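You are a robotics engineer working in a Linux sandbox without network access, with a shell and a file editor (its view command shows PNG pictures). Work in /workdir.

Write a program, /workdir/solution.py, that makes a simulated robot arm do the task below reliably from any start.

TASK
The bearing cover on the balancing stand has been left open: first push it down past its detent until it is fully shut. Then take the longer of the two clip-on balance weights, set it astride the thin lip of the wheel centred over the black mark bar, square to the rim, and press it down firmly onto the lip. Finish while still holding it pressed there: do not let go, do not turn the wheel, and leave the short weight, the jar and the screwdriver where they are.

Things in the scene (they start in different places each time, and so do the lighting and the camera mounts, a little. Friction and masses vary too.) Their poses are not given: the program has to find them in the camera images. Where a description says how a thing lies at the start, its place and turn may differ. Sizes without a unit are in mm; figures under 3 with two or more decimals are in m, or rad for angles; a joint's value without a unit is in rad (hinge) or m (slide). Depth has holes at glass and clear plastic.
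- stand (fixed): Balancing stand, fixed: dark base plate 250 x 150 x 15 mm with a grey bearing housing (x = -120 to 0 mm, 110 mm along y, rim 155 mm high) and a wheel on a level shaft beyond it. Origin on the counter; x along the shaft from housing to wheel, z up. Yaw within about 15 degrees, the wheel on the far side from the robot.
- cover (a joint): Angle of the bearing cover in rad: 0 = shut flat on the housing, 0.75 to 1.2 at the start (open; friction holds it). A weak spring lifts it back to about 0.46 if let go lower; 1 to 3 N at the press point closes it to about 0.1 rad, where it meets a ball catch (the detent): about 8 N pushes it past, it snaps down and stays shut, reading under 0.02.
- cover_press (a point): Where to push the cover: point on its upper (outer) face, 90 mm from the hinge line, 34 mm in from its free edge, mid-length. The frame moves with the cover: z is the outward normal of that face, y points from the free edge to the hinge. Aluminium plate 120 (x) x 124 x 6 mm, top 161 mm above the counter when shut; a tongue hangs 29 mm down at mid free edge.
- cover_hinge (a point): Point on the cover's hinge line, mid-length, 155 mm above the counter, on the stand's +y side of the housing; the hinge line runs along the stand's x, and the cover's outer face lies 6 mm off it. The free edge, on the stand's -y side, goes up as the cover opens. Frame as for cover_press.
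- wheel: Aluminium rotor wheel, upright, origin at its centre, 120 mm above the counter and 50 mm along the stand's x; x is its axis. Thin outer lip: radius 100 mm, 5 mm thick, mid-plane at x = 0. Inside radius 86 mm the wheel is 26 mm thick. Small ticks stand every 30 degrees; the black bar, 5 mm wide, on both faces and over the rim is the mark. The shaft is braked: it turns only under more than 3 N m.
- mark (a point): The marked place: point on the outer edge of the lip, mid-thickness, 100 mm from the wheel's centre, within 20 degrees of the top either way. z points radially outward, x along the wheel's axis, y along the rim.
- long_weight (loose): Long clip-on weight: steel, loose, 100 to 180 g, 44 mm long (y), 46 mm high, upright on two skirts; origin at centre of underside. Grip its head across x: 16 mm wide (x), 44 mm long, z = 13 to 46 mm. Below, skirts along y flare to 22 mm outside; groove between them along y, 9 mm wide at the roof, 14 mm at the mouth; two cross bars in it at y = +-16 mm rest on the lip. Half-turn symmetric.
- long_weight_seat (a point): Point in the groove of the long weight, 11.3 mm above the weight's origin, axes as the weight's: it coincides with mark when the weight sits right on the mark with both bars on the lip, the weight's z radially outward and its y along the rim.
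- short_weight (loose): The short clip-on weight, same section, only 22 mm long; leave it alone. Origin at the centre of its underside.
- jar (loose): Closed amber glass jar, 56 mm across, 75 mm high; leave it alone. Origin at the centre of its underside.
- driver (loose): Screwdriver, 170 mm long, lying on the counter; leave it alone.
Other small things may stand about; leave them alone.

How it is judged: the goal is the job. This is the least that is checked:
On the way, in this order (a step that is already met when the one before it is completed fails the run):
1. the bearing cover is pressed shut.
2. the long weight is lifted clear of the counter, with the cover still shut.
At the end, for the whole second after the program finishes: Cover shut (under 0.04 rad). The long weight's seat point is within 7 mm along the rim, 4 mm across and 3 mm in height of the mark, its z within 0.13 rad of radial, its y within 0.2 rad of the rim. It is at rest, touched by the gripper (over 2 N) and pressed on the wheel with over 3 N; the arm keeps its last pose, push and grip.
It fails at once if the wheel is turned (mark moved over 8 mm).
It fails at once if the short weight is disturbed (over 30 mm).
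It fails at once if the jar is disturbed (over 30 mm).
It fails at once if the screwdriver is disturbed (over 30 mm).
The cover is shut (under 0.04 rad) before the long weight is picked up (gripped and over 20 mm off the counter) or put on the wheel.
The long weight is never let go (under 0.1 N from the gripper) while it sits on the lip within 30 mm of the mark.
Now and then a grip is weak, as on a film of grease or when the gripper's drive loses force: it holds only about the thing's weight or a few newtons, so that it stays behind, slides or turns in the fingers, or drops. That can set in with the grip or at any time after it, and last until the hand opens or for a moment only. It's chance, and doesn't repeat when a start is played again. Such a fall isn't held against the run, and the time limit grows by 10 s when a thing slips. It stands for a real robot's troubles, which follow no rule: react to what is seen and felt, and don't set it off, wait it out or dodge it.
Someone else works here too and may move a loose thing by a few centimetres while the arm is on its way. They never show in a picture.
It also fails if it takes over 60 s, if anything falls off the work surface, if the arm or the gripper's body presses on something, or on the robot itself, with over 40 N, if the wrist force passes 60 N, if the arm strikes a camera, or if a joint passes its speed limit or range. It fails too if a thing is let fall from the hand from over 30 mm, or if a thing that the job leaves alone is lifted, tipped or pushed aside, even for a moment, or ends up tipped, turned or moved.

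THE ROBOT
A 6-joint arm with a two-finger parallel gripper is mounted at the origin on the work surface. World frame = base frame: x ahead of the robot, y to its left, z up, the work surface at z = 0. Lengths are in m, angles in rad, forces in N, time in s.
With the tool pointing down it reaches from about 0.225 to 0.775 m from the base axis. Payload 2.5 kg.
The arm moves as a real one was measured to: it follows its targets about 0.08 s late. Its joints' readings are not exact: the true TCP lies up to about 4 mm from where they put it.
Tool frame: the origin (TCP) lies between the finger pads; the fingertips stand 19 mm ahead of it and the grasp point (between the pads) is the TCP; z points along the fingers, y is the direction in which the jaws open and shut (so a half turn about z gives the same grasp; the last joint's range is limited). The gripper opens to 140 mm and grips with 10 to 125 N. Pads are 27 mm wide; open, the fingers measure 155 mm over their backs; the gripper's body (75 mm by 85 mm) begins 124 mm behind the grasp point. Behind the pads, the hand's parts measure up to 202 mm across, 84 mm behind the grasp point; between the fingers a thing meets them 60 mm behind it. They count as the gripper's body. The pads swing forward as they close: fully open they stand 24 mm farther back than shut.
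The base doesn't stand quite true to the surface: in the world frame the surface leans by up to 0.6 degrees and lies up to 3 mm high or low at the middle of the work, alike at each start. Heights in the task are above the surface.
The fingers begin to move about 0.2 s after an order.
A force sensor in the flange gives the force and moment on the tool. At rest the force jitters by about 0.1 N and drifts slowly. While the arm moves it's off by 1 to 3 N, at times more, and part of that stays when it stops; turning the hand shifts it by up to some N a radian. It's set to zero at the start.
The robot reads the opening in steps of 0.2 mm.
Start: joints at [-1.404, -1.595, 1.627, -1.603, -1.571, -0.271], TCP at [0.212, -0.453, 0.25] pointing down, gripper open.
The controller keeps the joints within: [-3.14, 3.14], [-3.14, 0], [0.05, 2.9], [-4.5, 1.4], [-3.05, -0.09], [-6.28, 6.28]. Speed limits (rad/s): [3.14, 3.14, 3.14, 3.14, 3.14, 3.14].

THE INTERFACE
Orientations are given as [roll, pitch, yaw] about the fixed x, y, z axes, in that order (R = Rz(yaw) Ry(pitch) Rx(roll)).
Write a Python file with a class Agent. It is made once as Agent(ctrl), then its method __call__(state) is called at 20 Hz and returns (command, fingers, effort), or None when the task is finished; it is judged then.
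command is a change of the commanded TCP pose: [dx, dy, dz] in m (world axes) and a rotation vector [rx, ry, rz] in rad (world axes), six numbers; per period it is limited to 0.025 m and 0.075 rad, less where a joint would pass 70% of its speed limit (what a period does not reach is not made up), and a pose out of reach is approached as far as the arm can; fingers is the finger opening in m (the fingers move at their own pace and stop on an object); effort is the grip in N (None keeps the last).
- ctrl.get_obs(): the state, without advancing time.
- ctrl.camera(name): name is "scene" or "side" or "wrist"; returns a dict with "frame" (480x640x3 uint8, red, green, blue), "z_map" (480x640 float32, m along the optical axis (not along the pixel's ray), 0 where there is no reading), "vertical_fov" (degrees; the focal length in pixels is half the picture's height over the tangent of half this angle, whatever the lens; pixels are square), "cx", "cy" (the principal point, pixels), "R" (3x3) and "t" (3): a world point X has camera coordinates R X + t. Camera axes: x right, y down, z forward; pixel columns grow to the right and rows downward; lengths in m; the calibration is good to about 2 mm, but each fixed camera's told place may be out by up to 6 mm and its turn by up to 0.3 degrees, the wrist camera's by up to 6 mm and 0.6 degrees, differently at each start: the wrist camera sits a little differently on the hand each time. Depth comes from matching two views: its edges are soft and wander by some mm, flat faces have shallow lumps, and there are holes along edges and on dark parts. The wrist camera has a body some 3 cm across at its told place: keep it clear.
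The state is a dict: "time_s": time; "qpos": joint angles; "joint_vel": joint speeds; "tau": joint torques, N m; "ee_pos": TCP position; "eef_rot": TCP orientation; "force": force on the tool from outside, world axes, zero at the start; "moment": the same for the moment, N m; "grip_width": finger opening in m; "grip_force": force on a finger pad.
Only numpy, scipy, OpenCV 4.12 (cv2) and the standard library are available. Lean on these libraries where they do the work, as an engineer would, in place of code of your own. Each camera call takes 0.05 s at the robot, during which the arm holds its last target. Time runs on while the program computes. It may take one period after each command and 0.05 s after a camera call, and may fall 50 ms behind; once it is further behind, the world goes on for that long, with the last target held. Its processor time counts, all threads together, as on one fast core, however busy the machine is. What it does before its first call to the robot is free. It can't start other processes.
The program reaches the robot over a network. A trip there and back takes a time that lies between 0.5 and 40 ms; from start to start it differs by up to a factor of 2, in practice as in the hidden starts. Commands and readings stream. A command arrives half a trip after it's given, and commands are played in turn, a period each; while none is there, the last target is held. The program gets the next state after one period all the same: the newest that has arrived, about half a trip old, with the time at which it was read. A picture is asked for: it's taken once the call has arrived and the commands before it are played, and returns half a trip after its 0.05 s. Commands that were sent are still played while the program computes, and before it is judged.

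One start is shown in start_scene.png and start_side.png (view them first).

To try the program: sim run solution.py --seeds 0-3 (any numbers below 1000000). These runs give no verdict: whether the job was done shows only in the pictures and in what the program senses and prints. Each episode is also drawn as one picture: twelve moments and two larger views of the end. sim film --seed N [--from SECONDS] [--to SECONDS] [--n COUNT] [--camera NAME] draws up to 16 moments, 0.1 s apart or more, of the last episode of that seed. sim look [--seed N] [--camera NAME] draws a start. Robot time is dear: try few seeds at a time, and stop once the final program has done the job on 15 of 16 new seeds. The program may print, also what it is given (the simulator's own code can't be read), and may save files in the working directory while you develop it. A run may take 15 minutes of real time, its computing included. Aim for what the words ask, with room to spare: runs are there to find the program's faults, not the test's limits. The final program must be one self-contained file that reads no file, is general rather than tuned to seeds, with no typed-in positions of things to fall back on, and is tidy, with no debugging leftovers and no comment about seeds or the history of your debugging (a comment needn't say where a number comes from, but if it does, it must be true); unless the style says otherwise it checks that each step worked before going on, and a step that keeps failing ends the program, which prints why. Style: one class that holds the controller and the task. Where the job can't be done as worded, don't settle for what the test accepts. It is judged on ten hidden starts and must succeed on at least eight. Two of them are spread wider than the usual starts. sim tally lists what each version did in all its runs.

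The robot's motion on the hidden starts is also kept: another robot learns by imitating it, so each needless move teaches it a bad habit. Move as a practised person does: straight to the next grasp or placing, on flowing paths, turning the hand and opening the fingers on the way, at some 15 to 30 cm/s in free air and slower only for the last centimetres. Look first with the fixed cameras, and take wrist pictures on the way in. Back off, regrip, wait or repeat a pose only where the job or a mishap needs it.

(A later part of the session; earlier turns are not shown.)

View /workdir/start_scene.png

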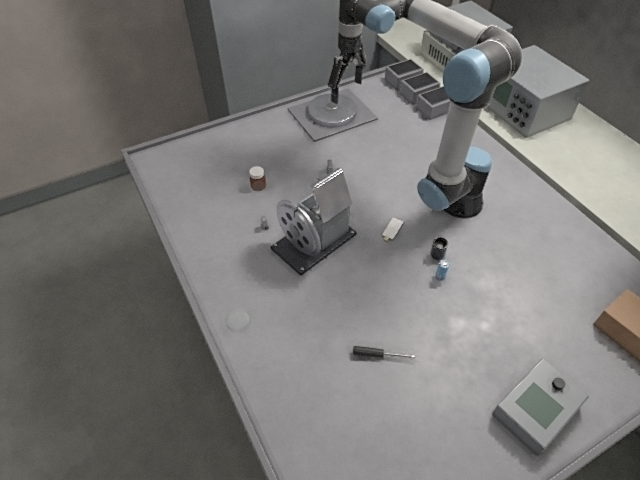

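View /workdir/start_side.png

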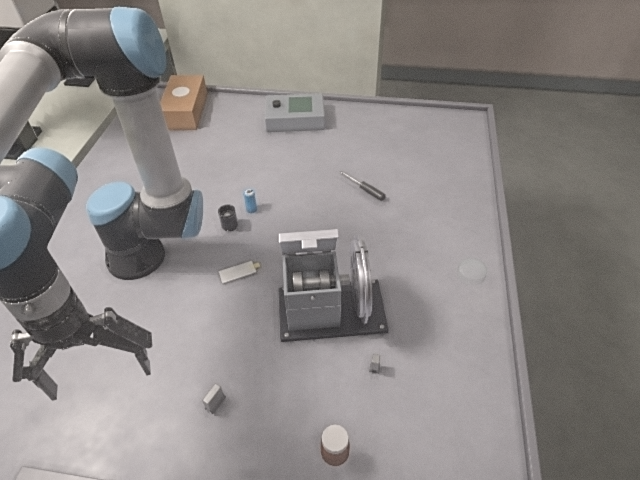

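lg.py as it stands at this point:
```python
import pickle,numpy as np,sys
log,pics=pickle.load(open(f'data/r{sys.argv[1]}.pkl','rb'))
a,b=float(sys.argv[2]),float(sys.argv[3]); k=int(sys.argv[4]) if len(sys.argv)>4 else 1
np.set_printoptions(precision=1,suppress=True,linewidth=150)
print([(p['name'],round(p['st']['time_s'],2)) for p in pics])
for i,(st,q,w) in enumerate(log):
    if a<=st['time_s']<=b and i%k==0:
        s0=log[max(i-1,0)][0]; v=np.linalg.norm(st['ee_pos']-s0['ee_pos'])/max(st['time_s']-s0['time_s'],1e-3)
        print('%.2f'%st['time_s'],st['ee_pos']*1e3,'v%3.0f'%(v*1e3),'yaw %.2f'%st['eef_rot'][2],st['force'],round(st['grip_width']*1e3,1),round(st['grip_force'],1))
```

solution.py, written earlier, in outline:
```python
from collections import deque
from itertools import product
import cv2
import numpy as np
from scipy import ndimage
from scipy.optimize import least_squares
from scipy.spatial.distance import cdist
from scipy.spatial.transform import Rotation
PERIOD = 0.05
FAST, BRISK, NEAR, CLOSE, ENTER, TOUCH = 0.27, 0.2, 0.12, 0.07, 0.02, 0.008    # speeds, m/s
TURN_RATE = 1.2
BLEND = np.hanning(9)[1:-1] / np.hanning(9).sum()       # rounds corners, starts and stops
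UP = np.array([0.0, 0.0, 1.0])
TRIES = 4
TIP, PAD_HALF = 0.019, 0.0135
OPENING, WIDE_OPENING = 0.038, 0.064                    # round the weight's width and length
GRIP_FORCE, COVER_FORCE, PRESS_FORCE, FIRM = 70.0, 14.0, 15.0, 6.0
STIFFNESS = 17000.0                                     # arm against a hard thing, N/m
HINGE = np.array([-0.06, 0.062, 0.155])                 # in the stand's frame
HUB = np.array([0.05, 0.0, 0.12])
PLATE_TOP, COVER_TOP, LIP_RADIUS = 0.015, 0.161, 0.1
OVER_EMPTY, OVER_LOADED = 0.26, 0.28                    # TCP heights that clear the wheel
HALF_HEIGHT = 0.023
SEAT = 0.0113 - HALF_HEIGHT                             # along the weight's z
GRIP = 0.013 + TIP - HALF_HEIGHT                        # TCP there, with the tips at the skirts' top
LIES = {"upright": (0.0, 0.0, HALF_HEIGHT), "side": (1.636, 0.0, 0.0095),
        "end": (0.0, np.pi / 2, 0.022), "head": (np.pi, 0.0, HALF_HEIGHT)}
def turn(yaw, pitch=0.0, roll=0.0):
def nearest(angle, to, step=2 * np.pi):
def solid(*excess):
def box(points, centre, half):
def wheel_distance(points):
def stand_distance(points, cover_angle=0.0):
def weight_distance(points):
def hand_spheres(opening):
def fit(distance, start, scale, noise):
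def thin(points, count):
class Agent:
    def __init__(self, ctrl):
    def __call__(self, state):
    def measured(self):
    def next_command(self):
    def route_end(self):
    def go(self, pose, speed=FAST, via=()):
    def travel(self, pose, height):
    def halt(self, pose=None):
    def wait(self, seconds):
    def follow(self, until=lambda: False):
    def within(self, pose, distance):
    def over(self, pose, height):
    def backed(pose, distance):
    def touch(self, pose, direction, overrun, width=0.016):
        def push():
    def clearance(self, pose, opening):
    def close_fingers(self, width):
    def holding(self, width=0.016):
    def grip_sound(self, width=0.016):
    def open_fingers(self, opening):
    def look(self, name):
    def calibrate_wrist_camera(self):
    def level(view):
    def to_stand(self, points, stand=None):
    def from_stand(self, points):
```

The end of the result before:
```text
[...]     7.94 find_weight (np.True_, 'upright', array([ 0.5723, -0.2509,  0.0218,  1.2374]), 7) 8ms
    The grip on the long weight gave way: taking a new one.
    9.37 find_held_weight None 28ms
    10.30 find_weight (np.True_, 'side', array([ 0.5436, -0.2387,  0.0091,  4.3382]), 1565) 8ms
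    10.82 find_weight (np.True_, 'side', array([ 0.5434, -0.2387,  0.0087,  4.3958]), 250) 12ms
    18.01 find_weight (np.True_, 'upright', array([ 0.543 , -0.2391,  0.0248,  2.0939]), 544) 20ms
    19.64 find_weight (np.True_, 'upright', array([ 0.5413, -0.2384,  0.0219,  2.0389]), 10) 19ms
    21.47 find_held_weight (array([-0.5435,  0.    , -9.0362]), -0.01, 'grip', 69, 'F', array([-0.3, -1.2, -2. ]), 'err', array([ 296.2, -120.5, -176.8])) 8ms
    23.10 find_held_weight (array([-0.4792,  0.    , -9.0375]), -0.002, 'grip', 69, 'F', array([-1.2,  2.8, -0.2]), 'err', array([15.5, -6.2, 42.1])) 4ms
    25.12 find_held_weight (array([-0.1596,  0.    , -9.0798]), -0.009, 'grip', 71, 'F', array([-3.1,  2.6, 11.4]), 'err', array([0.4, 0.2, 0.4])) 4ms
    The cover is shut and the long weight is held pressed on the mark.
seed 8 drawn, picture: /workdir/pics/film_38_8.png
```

```bash
cd /workdir; python3 lg.py 5 8.5 22 3; python3 lg.py 8 8.4 10.6 1; cat > lg2.py <<'E'
import pickle,numpy as np,sys
log,pics=pickle.load(open(f'data/r{sys.argv[1]}.pkl','rb'))
np.set_printoptions(precision=2,suppress=True,linewidth=170)
for i,(st,q,w) in enumerate(log):
    if np.abs(st['joint_vel']).max()>1.9 or i%40==0: print('%.2f'%st['time_s'],st['qpos'],st['joint_vel'],st['eef_rot'],q[3:],(st['ee_pos']-q[:3])*1e3)
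E
python3 lg2.py 1;
```

```bash
cd /workdir; sim film --seed 8 --from 8.6 --to 19 --n 16 --camera side
```

```text
[('wrist', 0.0), ('side', 0.0), ('scene', 0.0), ('wrist', 5.17), ('wrist', 6.41), ('wrist', 7.13), ('wrist', 14.12), ('wrist', 15.15), ('wrist', 15.88), ('wrist', 17.36), ('wrist', 19.34), ('wrist', 19.82), ('wrist', 19.82), ('wrist', 22.23), ('wrist', 23.76), ('wrist', 26.09), ('wrist', 26.22), ('side', 26.22)]
8.57 [ 515.8 -218.4   32.6] v 17 yaw -0.62 [-1.1 -0.4 -0.7] 14.9 28.8
8.72 [ 515.8 -218.2   36.3] v 24 yaw -0.62 [-0.7 -1.2  0.1] 15.9 3.9
8.87 [ 516.2 -218.6   37.9] v  7 yaw -0.62 [ 0.9 -2.2  0.9] 15.9 3.8
9.02 [ 516.4 -218.7   38.4] v  3 yaw -0.62 [ 0.6 -2.3  1. ] 15.9 3.9
9.17 [ 516.8 -219.1   39.6] v 19 yaw -0.62 [ 5.8 -6.  21.7] 13.3 74.0
9.32 [ 516.9 -219.3   41.8] v 13 yaw -0.62 [10.4 -9.3 38.3] 13.3 75.6
9.47 [ 516.3 -219.    42.8] v  6 yaw -0.62 [ 13.6 -11.3  46.8] 13.3 76.3
9.62 [ 515.9 -218.7   43. ] v  3 yaw -0.62 [ 12.2 -11.2  43.9] 13.3 75.9
9.77 [ 515.9 -218.6   43.2] v  1 yaw -0.62 [ 11.1 -10.4  38.7] 13.3 75.4
9.92 [ 515.9 -218.6   43.2] v  0 yaw -0.62 [ 11.  -10.3  38.3] 13.3 75.4
10.07 [ 516.2 -218.7   41.1] v 40 yaw -0.62 [ 4.9 -5.2 -0.4] 29.4 0.0
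10.22 [ 516.  -218.5   40. ] v  1 yaw -0.62 [ 4.9 -5.2 -0.2] 49.9 0.0
10.37 [ 516.  -218.5   40. ] v  0 yaw -0.62 [ 5.  -5.1 -0.6] 49.9 0.0
10.52 [ 516.  -218.5   40. ] v  0 yaw -0.62 [ 4.7 -5.  -0.4] 49.9 0.0
10.67 [ 516.  -218.5   40.1] v  1 yaw -0.62 [ 4.8 -5.  -0.7] 49.9 0.0
10.82 [ 516.  -218.5   43.5] v 41 yaw -0.62 [ 4.7 -4.5 -0.8] 49.9 0.0
10.97 [ 516.  -218.5   55.5] v 95 yaw -0.62 [ 4.6 -4.7 -0.1] 49.9 0.0
11.12 [ 516.1 -218.5   70.5] v100 yaw -0.62 [ 5.  -5.3 -0.2] 49.9 0.0
11.27 [ 516.1 -218.6   85.5] v100 yaw -0.62 [ 4.1 -4.4 -0.6] 49.9 0.0
11.42 [ 516.1 -218.6  100.5] v100 yaw -0.62 [ 4.5 -4.3 -0.1] 49.9 0.0
11.57 [ 516.1 -218.6  114.1] v 79 yaw -0.62 [ 4.8 -4.9 -0.1] 49.9 0.0
11.72 [ 516.1 -218.6  119.7] v 17 yaw -0.62 [ 4.  -5.2  0.6] 49.9 0.0
11.87 [ 516.1 -218.5  120. ] v  0 yaw -0.62 [ 3.9 -5.2  0. ] 49.9 0.0
12.02 [ 516.1 -218.5  120.3] v  7 yaw -0.63 [ 4.7 -5.2 -0.5] 49.9 0.0
12.17 [ 516.3 -218.3  128.3] v 86 yaw -0.68 [ 4.9 -5.  -1.1] 33.8 0.0
12.32 [ 516.2 -218.7  148.2] v144 yaw -0.79 [ 2.1 -4.1  0.5] 0.5 0.0
12.47 [ 516.1 -218.8  169.5] v140 yaw -0.91 [ 3.3 -3.4  0.4] 0.0 0.0
12.62 [ 516.  -218.8  190.5] v139 yaw -1.04 [ 2.3 -4.   0.9] 0.0 0.0
12.77 [ 516.  -218.7  211.3] v139 yaw -1.16 [ 1.6 -2.5  1.5] 0.0 0.0
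12.92 [ 516.  -218.7  232.2] v139 yaw -1.28 [ 0.8 -2.2 -0. ] 0.0 0.0
13.07 [ 515.9 -218.6  252.8] v135 yaw -1.40 [ 1.1 -1.1  0.5] 0.0 0.0
13.22 [ 516.1 -218.2  267.4] v 69 yaw -1.48 [1.  0.3 0.1] 0.0 0.0
13.37 [ 516.1 -218.3  270.2] v  3 yaw -1.50 [ 2.2 -0.3 -0.4] 0.0 0.0
13.52 [ 516.  -218.5  270. ] v  1 yaw -1.50 [ 1.7 -0.4 -0.5] 0.0 0.0
13.67 [ 515.9 -218.4  272.7] v 38 yaw -1.50 [ 1.4 -0.8 -1.4] 0.0 0.0
13.82 [ 515.8 -214.8  283.8] v 90 yaw -1.50 [ 1.8 -1.7  0.6] 28.5 0.0
13.97 [ 514.3 -191.8  284.5] v195 yaw -1.50 [ 1.9 -0.3  1.1] 38.0 0.0
14.12 [ 512.7 -171.2  280.7] v 87 yaw -1.50 [0.8 1.6 0.4] 38.0 0.0
14.35 [ 512.5 -168.9  279.4] v 13 yaw -1.49 [ 1.6  0.1 -0.1] 38.0 0.0
14.50 [ 511.5 -172.3  269.4] v108 yaw -1.42 [ 1.2 -0.2  1.4] 38.0 0.0
14.65 [ 509.  -179.7  247.2] v169 yaw -1.25 [1.5 0.4 0.7] 38.0 0.0
14.80 [ 506.3 -187.9  223.1] v170 yaw -1.07 [-0.1 -1.1 -0.2] 38.0 0.0
14.95 [ 503.6 -196.   199.1] v170 yaw -0.89 [ 0.1 -0.5  0. ] 38.0 0.0
15.10 [ 501.  -203.8  175.2] v166 yaw -0.72 [-0.9  0.  -0.5] 38.0 0.0
15.33 [ 499.6 -208.7  152.4] v 46 yaw -0.62 [-0.5 -1.1  0.9] 38.0 0.0
15.48 [ 499.5 -208.9  135.5] v122 yaw -0.61 [-1.7 -0.8  0.1] 38.0 0.0
15.63 [ 500.  -208.9  117.5] v120 yaw -0.61 [-1.7 -2.  -0.5] 38.0 0.0
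15.78 [ 500.5 -208.8   99.7] v117 yaw -0.62 [-0.7 -1.2 -0.3] 38.0 0.0
16.01 [ 500.7 -208.6   82.2] v 56 yaw -0.63 [-1.3 -1.5 -0.3] 38.0 0.0
16.16 [ 501.  -208.7   76.5] v 50 yaw -0.63 [-1.  -2.1  0.1] 38.0 0.0
16.31 [ 501.1 -208.5   67.4] v 66 yaw -0.63 [-0.7 -1.5  0.4] 38.0 0.0
16.46 [ 501.1 -208.4   57. ] v 70 yaw -0.63 [ 0.1 -1.1  0.4] 38.0 0.0
16.61 [ 501.1 -208.4   46.5] v 70 yaw -0.63 [-0.4 -1.1 -0.2] 38.0 0.0
16.76 [ 501.1 -208.3   36.6] v 61 yaw -0.63 [-1.9 -2.   1. ] 38.0 0.0
16.91 [ 501.  -208.3   31.5] v 19 yaw -0.63 [-1.4 -1.1  0.4] 38.0 0.0
17.06 [ 501.2 -208.4   31.2] v  5 yaw -0.63 [-1.4 -1.2  4. ] 13.6 69.5
17.21 [ 501.  -208.3   31.9] v 11 yaw -0.63 [-1.1 -1.  -2.1] 13.6 69.1
17.36 [ 500.7 -208.1   44.1] v126 yaw -0.63 [-1.4 -1.1 -1.3] 15.4 19.3
17.59 [ 500.8 -208.2   71. ] v139 yaw -0.63 [-1.9 -1.4 -1.4] 13.3 75.3
17.74 [ 501.4 -208.6   84.1] v 30 yaw -0.63 [-0.9 -1.4 -0.2] 13.3 75.3
17.89 [ 501.1 -208.4   76.7] v 68 yaw -0.63 [-0.5 -2.1 -1.8] 13.3 75.3
18.04 [ 501.1 -208.3   66.1] v 70 yaw -0.63 [-0.7 -1.1 -0.2] 13.3 75.3
18.19 [ 501.  -208.3   55.6] v 70 yaw -0.63 [-1.6 -1.   0.1] 13.3 75.3
18.34 [ 501.  -208.3   46.7] v 51 yaw -0.63 [-1.3 -0.7 -0.7] 13.3 75.3
18.49 [ 501.  -208.3   42. ] v 24 yaw -0.63 [-0.7 -1.3 -1. ] 13.3 75.3
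18.64 [ 501.  -208.3   39. ] v 20 yaw -0.63 [-1.3 -1.  -0.7] 13.3 75.3
18.79 [ 501.  -208.3   36. ] v 19 yaw -0.63 [-0.5 -1.4 -0.8] 13.3 75.3
18.94 [ 501.  -208.3   33.7] v 13 yaw -0.63 [-0.6 -1.1 -0.7] 13.3 75.3
19.09 [ 501.5 -208.6   33.3] v  3 yaw -0.63 [-3.5  0.4 13.2] 13.3 77.0
19.24 [ 501.5 -208.6   33.2] v  3 yaw -0.63 [-1.  -0.9  0.1] 17.5 0.0
19.48 [ 501.1 -208.4   32.5] v  0 yaw -0.63 [-0.6 -1.5  0.6] 38.0 0.0
19.62 [ 500.8 -208.2   36.3] v 54 yaw -0.63 [-0.5 -0.1 -1.8] 38.0 0.0
19.77 [ 500.9 -208.2   61.5] v224 yaw -0.63 [ 0.4 -0.5 -1.6] 38.0 0.0
20.07 [ 500.7 -208.1  101.7] v 58 yaw -0.63 [-2.6 -1.3 -2.7] 38.0 0.0
20.23 [ 501.5 -208.7  116.6] v 50 yaw -0.64 [-1.1 -1.4  1.5] 38.0 0.0
20.38 [ 501.2 -208.6  110.3] v 65 yaw -0.64 [-0.8 -1.1  0.4] 38.0 0.0
20.52 [ 501.2 -208.7   99.7] v 71 yaw -0.64 [-0.8 -0.9  0.5] 38.0 0.0
20.68 [ 501.2 -208.9   89.2] v 70 yaw -0.64 [-1.3 -2.  -0.2] 38.0 0.0
20.82 [ 501.2 -209.1   78.7] v 70 yaw -0.64 [-1.6 -1.8 -0.4] 38.0 0.0
20.98 [ 501.2 -209.3   68.2] v 70 yaw -0.65 [-1.2 -1.4  0.7] 38.0 0.0
21.12 [ 501.2 -209.3   57.7] v 70 yaw -0.65 [-0.2 -1.8  0.8] 38.0 0.0
21.27 [ 501.2 -209.3   47.2] v 70 yaw -0.65 [-0.5 -1.3  1.6] 38.0 0.0
21.43 [ 501.2 -209.3   37.2] v 63 yaw -0.65 [-0.4 -1.4  0.3] 38.0 0.0
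21.57 [ 501.1 -209.3   31.6] v 22 yaw -0.65 [-1.1 -1.   0.2] 38.0 0.0
21.73 [ 501.3 -209.4   31.2] v  5 yaw -0.65 [-0.9 -1.3  3.4] 13.6 69.5
21.88 [ 501.1 -209.2   31.8] v 12 yaw -0.65 [-0.6 -1.  -2. ] 13.6 69.1
[('wrist', 0.0), ('side', 0.0), ('scene', 0.0), ('wrist', 5.72), ('wrist', 7.16), ('wrist', 7.94), ('wrist', 9.37), ('wrist', 10.3), ('wrist', 10.82), ('wrist', 18.01), ('wrist', 19.64), ('wrist', 21.47), ('wrist', 23.1), ('wrist', 25.12), ('wrist', 25.26), ('side', 25.26)]
8.42 [ 572.2 -251.    64.3] v 69 yaw -1.90 [-2.2  4.7 -0.3] 38.0 0.0
8.47 [ 572.3 -251.    60.8] v 70 yaw -1.90 [-2.1  4.9 -0.2] 38.0 0.0
8.52 [ 572.3 -251.    57.3] v 70 yaw -1.90 [-3.   4.5 -0. ] 38.0 0.0
8.57 [ 572.3 -251.    53.8] v 70 yaw -1.90 [-3.2  3.9 -0.4] 38.0 0.0
8.62 [ 572.3 -251.    50.3] v 70 yaw -1.90 [-2.2  4.2  1.1] 38.0 0.0
8.67 [ 572.3 -251.    46.8] v 70 yaw -1.90 [-2.2  4.8 -0.4] 38.0 0.0
8.72 [ 572.3 -251.    43.3] v 70 yaw -1.90 [-1.7  4.6 -0.1] 38.0 0.0
8.77 [ 572.3 -250.9   39.9] v 68 yaw -1.90 [-2.5  5.   0.1] 38.0 0.0
8.82 [ 572.3 -250.9   36.8] v 62 yaw -1.90 [-2.   5.4 -0.8] 38.0 0.0
8.87 [ 572.3 -250.9   34.3] v 50 yaw -1.90 [-2.1  5.4 -0.5] 38.0 0.0
8.92 [ 572.2 -250.9   32.4] v 37 yaw -1.90 [-2.   5.3 -0.4] 38.0 0.0
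8.97 [ 572.2 -250.9   31.4] v 21 yaw -1.90 [-1.7  4.8 -0.1] 38.0 0.0
9.02 [ 572.2 -250.9   30.9] v  9 yaw -1.90 [-1.8  4.3  0.1] 34.0 0.0
9.07 [ 572.3 -250.9   30.8] v  3 yaw -1.90 [-1.9  4.5 -0.1] 21.9 0.0
9.12 [ 572.4 -251.    30.9] v  5 yaw -1.90 [-1.5  3.7  2.4] 13.6 69.4
9.17 [ 572.4 -251.    31. ] v  1 yaw -1.90 [-1.6  4.3  1.7] 13.6 69.4
9.22 [ 572.4 -251.    31.1] v  2 yaw -1.90 [-1.8  4.  -0.6] 13.6 69.2
9.27 [ 572.2 -250.9   31.6] v 11 yaw -1.90 [-2.4  4.9 -2.3] 13.6 69.1
9.32 [ 572.  -250.8   33.5] v 38 yaw -1.90 [-2.   4.4 -2. ] 13.6 69.1
9.37 [ 571.9 -250.7   37.4] v 80 yaw -1.90 [-2.3  4.8 -1.3] 17.7 0.2
9.50 [ 572.7 -251.2   50.9] v102 yaw -1.90 [-3.   5.1  0.1] 23.9 0.0
9.55 [ 572.1 -250.8   54. ] v 63 yaw -1.90 [-4.   5.7 -3. ] 23.0 0.0
9.60 [ 572.4 -251.    58.6] v 92 yaw -1.90 [-1.5  5.   0.7] 12.9 43.1
9.65 [ 572.5 -251.    60.9] v 47 yaw -1.90 [-2.8  4.2 -1.1] 11.3 70.4
9.70 [ 572.2 -250.8   63.1] v 44 yaw -1.90 [-3.   3.6 -2.5] 11.3 70.4
9.75 [ 572.2 -250.2   67.2] v 82 yaw -1.90 [-1.8  3.8 -2.6] 15.4 13.1
9.80 [ 572.6 -249.    73.9] v136 yaw -1.90 [-2.3  3.3 -0.6] 27.4 0.0
9.85 [ 573.6 -246.5   82.9] v188 yaw -1.90 [-2.5  3.7 -1.4] 37.3 0.0
9.90 [ 575.1 -242.7   93.6] v228 yaw -1.90 [-1.9  3.  -0.5] 38.0 0.0
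9.95 [ 577.1 -237.6  105. ] v254 yaw -1.90 [-1.9  4.3  0.6] 38.0 0.0
10.00 [ 579.2 -231.8  116.8] v266 yaw -1.90 [-2.5  3.6 -1. ] 38.0 0.0
10.05 [ 581.4 -225.7  128.6] v269 yaw -1.90 [-2.   4.8 -0.6] 38.0 0.0
10.10 [ 583.6 -219.8  140. ] v262 yaw -1.90 [-2.5  4.9 -0.1] 38.0 0.0
10.15 [ 585.6 -214.4  150.5] v238 yaw -1.90 [-2.1  4.8  0.6] 38.0 0.0
10.20 [ 587.3 -210.   159. ] v195 yaw -1.90 [-1.7  4.9  1.2] 38.0 0.0
10.25 [ 588.4 -206.9  165. ] v137 yaw -1.90 [-1.1  5.3  1.9] 38.0 0.0
10.30 [ 589.  -205.1  168.4] v 78 yaw -1.90 [-1.9  5.   1. ] 38.0 0.0
10.43 [ 589.2 -203.9  170.1] v 17 yaw -1.90 [-2.3  4.3 -0.3] 38.0 0.0
10.47 [ 589.  -204.1  170. ] v  5 yaw -1.90 [-2.1  4.3 -0.5] 38.0 0.0
10.53 [ 588.2 -204.6  169.6] v 20 yaw -1.90 [-2.   4.7 -0.1] 38.0 0.0
10.57 [ 586.2 -206.2  168.6] v 56 yaw -1.91 [-1.6  5.   0.5] 38.0 0.0
0.00 [-1.4  -1.59  1.63 -1.6  -1.57 -0.27] [-0.  0. -0. -0.  0.  0.] [ 3.14 -0.   -1.13] [-0.   -1.13] [-0.28 -0.41 -0.05]
2.21 [-0.41 -1.63  1.53 -1.47 -1.57  0.88] [ 0.57  0.3  -0.36  0.06 -0.    0.66] [-3.14 -0.   -1.3 ] [-0.   -1.31] [-21.47 -32.21  -4.14]
4.21 [-0.25 -1.55  1.75 -1.77 -1.57  1.07] [-0.    0.01  0.02 -0.03 -0.   -0.  ] [ 3.14 -0.   -1.32] [ 0.   -1.32] [-0.19 -0.11  1.87]
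6.28 [-0.69 -1.62  1.71 -1.66 -1.57  1.22] [-0.5   0.09  0.15 -0.24 -0.    0.23] [ 3.14  0.   -1.91] [ 0.   -2.01] [11.09 35.01 13.51]
8.44 [-1.   -1.37  1.93 -2.14 -1.57  1.5 ] [ 0.    0.09  0.09 -0.18  0.    0.  ] [ 3.14 -0.   -2.5 ] [ 0.  -2.5] [ 0.01 -0.01  9.1 ]
10.44 [-1.   -1.42  1.86 -2.01 -1.57  0.86] [-0.   -0.    0.    0.   -0.   -1.19] [ 3.14  0.   -1.86] [ 0.   -1.68] [-0.    0.   -0.01]
12.44 [-1.   -1.36  1.94 -2.16 -1.57 -0.07] [ 0.    0.08  0.07 -0.15  0.   -0.  ] [-3.14  0.   -0.92] [ 0.   -0.92] [-0.04  0.06  4.63]
14.44 [-0.98 -0.84  1.18 -1.21 -1.6  -0.04] [-0. -0. -0.  0.  0. -0.] [-3.14  0.7  -0.92] [ 0.7  -0.92] [ 0.01 -0.02 -0.15]
16.44 [-0.98 -0.89  1.06 -1.04 -1.6  -0.04] [ 0.  0. -0.  0. -0.  0.] [ 3.14  0.7  -0.92] [ 0.7  -0.93] [ 0.01 -0.02 -0.36]
18.52 [-0.95 -1.6   1.55 -1.53 -1.57  0.55] [ 0.   -0.    0.01 -0.01 -0.    0.01] [-3.14 -0.   -1.5 ] [ 0.   -1.51] [0.02 0.64 1.77]
20.60 [-0.84 -1.13  1.39 -1.51 -1.83  2.48] [-0.    0.62 -0.9   1.    0.    1.15] [ 3.14 -0.42  3.  ] [-0.5  -3.44] [-2.67  3.46  0.67]
22.60 [-0.96 -0.7   1.   -1.07 -1.63  3.09] [ 0. -0.  0. -0. -0.  0.] [ 3.14 -0.8   2.26] [-0.8  -4.02] [-0.    0.01  0.01]
24.05 [-1.02 -1.53  2.2  -2.52 -1.53  3.01] [-0.13 -0.47  1.2  -1.91  0.2  -0.08] [3.14 0.28 2.26] [ 0.45 -4.02] [ 2.32 -2.86 -1.35]
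24.10 [-1.03 -1.55  2.26 -2.62 -1.52  3.  ] [-0.14 -0.38  1.18 -1.99  0.21 -0.08] [3.14 0.34 2.26] [ 0.51 -4.02] [ 2.35 -2.9  -1.39]
24.15 [-1.04 -1.56  2.32 -2.72 -1.51  3.  ] [-0.16 -0.27  1.16 -2.07  0.23 -0.07] [3.14 0.4  2.26] [ 0.57 -4.02] [ 2.38 -2.93 -1.44]
24.20 [-1.05 -1.57  2.38 -2.83 -1.5   2.99] [-0.17 -0.13  1.12 -2.15  0.25 -0.06] [3.14 0.46 2.26] [ 0.63 -4.02] [ 2.4  -2.97 -1.51]
24.25 [-1.06 -1.58  2.43 -2.94 -1.49  2.99] [-0.17  0.02  1.05 -2.19  0.26 -0.06] [3.14 0.51 2.26] [ 0.69 -4.02] [ 2.41 -2.97 -1.61]
24.30 [-1.06 -1.57  2.48 -3.05 -1.47  2.99] [-0.17  0.18  0.96 -2.2   0.26 -0.04] [3.14 0.57 2.26] [ 0.74 -4.02] [ 2.37 -2.94 -1.8 ]
24.35 [-1.07 -1.56  2.53 -3.16 -1.46  2.99] [-0.18  0.34  0.87 -2.2   0.26 -0.03] [3.14 0.62 2.26] [ 0.79 -4.02] [ 2.29 -2.88 -1.85]
24.40 [-1.08 -1.54  2.57 -3.27 -1.45  2.98] [-0.18  0.49  0.78 -2.2   0.25 -0.02] [3.14 0.67 2.26] [ 0.81 -4.02] [ 2.09 -2.68 -1.85]
24.45 [-1.09 -1.51  2.61 -3.37 -1.43  2.98] [-0.17  0.6   0.69 -2.12  0.25 -0.01] [3.14 0.72 2.26] [ 0.83 -4.02] [ 1.71 -2.27 -1.76]
24.60 [-1.11 -1.44  2.67 -3.58 -1.41  2.98] [-0.04  0.22  0.14 -0.56  0.06 -0.  ] [3.14 0.79 2.26] [ 0.84 -4.02] [ 0.27 -0.5  -1.76]
26.60 [-1.13 -1.55  2.72 -3.54 -1.39  2.97] [-0.06 -0.74  0.05  0.71  0.05 -0.04] [3.14 0.81 2.26] [ 0.84 -4.02] [  4.45  -5.59 -20.19]
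28.75 [-0.98 -1.4   1.89 -2.06 -1.6   1.47] [ 0.01  0.07  0.1  -0.18 -0.01 -0.11] [-3.14 -0.03 -2.45] [ 0.   -2.43] [ 0.69 -1.14  9.44]
30.82 [-0.74 -1.53  1.75 -1.79 -1.61  1.38] [ 0.45 -0.09 -0.28  0.36 -0.02 -0.11] [ 3.14 -0.04 -2.12] [-0.02 -2.04] [-14.7  -30.12 -21.66]
32.91 [-0.08 -1.32  1.34 -1.62 -1.66  1.26] [-0.    0.    0.05 -0.05 -0.   -0.  ] [ 3.14 -0.09 -1.34] [-0.06 -1.34] [ 0.41 -0.61  2.09]
```

```text
picture: /workdir/pics/part_0_8.png
```

View /workdir/pics/part_0_8.png

```bash
cd /workdir; cat > v5.py <<'E'
import pickle,numpy as np,cv2
from solution import *
log,p=pickle.load(open('data/r5.pkl','rb'))
ims=[]
for i in (8,9,10,11):
    im=p[i]['frame'][180:480,240:480,::-1]; z=p[i]['z_map'][180:480,240:480]
    ims.append(np.vstack([im,cv2.applyColorMap((np.clip((z-.17)/.12,0,1)*255).astype(np.uint8),cv2.COLORMAP_TURBO)]))
cv2.imwrite('pics/a.png',cv2.resize(np.hstack(ims),None,fx=1.6,fy=1.6))
E
python3 v5.py; python3 lg.py 5 17.1 17.8 1;  python3 lg.py 5 8.3 8.8 1
```

View /workdir/pics/a.png

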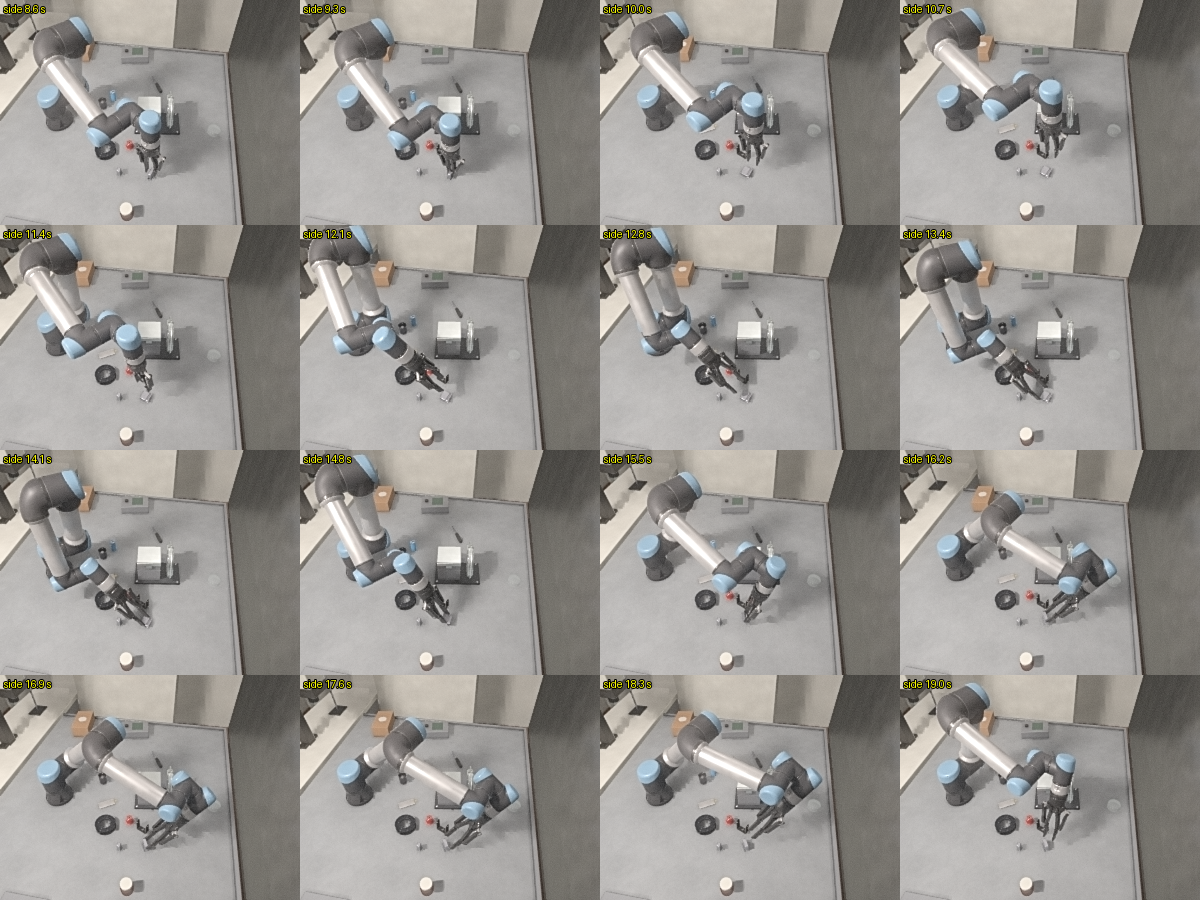

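```text
[('wrist', 0.0), ('side', 0.0), ('scene', 0.0), ('wrist', 5.17), ('wrist', 6.41), ('wrist', 7.13), ('wrist', 14.12), ('wrist', 15.15), ('wrist', 15.88), ('wrist', 17.36), ('wrist', 19.34), ('wrist', 19.82), ('wrist', 19.82), ('wrist', 22.23), ('wrist', 23.76), ('wrist', 26.09), ('wrist', 26.22), ('side', 26.22)]
17.11 [ 501.2 -208.5   31.2] v  1 yaw -0.63 [-1.7 -1.3  2.6] 13.6 69.5
17.16 [ 501.2 -208.4   31.3] v  2 yaw -0.63 [-1.1 -1.5  0.4] 13.6 69.2
17.21 [ 501.  -208.3   31.9] v 11 yaw -0.63 [-1.1 -1.  -2.1] 13.6 69.1
17.26 [ 500.8 -208.2   33.8] v 39 yaw -0.63 [-0.6 -1.2 -1.8] 13.6 69.4
17.31 [ 500.8 -208.1   37.8] v 80 yaw -0.63 [-1.  -1.8 -1.3] 14.7 36.9
17.36 [ 500.7 -208.1   44.1] v126 yaw -0.63 [-1.4 -1.1 -1.3] 15.4 19.3
17.49 [ 501.5 -208.7   60.7] v124 yaw -0.63 [-0.8 -1.4 -0.7] 13.3 75.3
17.54 [ 500.8 -208.2   64. ] v 70 yaw -0.63 [-1.6 -1.1 -4. ] 13.3 75.3
17.59 [ 500.8 -208.2   71. ] v139 yaw -0.63 [-1.9 -1.4 -1.4] 13.3 75.3
17.64 [ 501.1 -208.4   78. ] v141 yaw -0.63 [-1.8 -1.2  0.1] 13.3 75.3
17.69 [ 501.4 -208.5   82.6] v 93 yaw -0.63 [-1.5 -1.3 -0.2] 13.3 75.3
17.74 [ 501.4 -208.6   84.1] v 30 yaw -0.63 [-0.9 -1.4 -0.2] 13.3 75.3
17.79 [ 501.4 -208.6   83. ] v 23 yaw -0.63 [-1.1 -1.  -0.6] 13.3 75.3
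[('wrist', 0.0), ('side', 0.0), ('scene', 0.0), ('wrist', 5.17), ('wrist', 6.41), ('wrist', 7.13), ('wrist', 14.12), ('wrist', 15.15), ('wrist', 15.88), ('wrist', 17.36), ('wrist', 19.34), ('wrist', 19.82), ('wrist', 19.82), ('wrist', 22.23), ('wrist', 23.76), ('wrist', 26.09), ('wrist', 26.22), ('side', 26.22)]
8.32 [ 516.1 -218.6   31.3] v  5 yaw -0.62 [-1.  -0.8  3.7] 13.6 69.7
8.37 [ 516.2 -218.6   31.3] v  1 yaw -0.62 [-1.3 -0.8  2.9] 13.6 69.7
8.42 [ 516.2 -218.6   31.3] v  1 yaw -0.62 [-1.1 -0.8  2.1] 13.6 69.6
8.47 [ 516.1 -218.6   31.4] v  3 yaw -0.62 [-1.  -0.7 -0.3] 13.6 69.3
8.52 [ 515.9 -218.5   31.8] v  8 yaw -0.62 [-1.3 -0.7 -1.1] 13.6 69.4
8.57 [ 515.8 -218.4   32.6] v 17 yaw -0.62 [-1.1 -0.4 -0.7] 14.9 28.8
8.62 [ 515.8 -218.3   33.8] v 24 yaw -0.62 [-2.   0.1 -0.5] 15.9 6.0
8.67 [ 515.7 -218.2   35.1] v 27 yaw -0.62 [-1.3 -0.4 -0.3] 15.9 4.1
8.72 [ 515.8 -218.2   36.3] v 24 yaw -0.62 [-0.7 -1.2  0.1] 15.9 3.9
8.77 [ 515.9 -218.3   37.1] v 17 yaw -0.62 [-0.5 -0.9  0.5] 15.9 3.8
```

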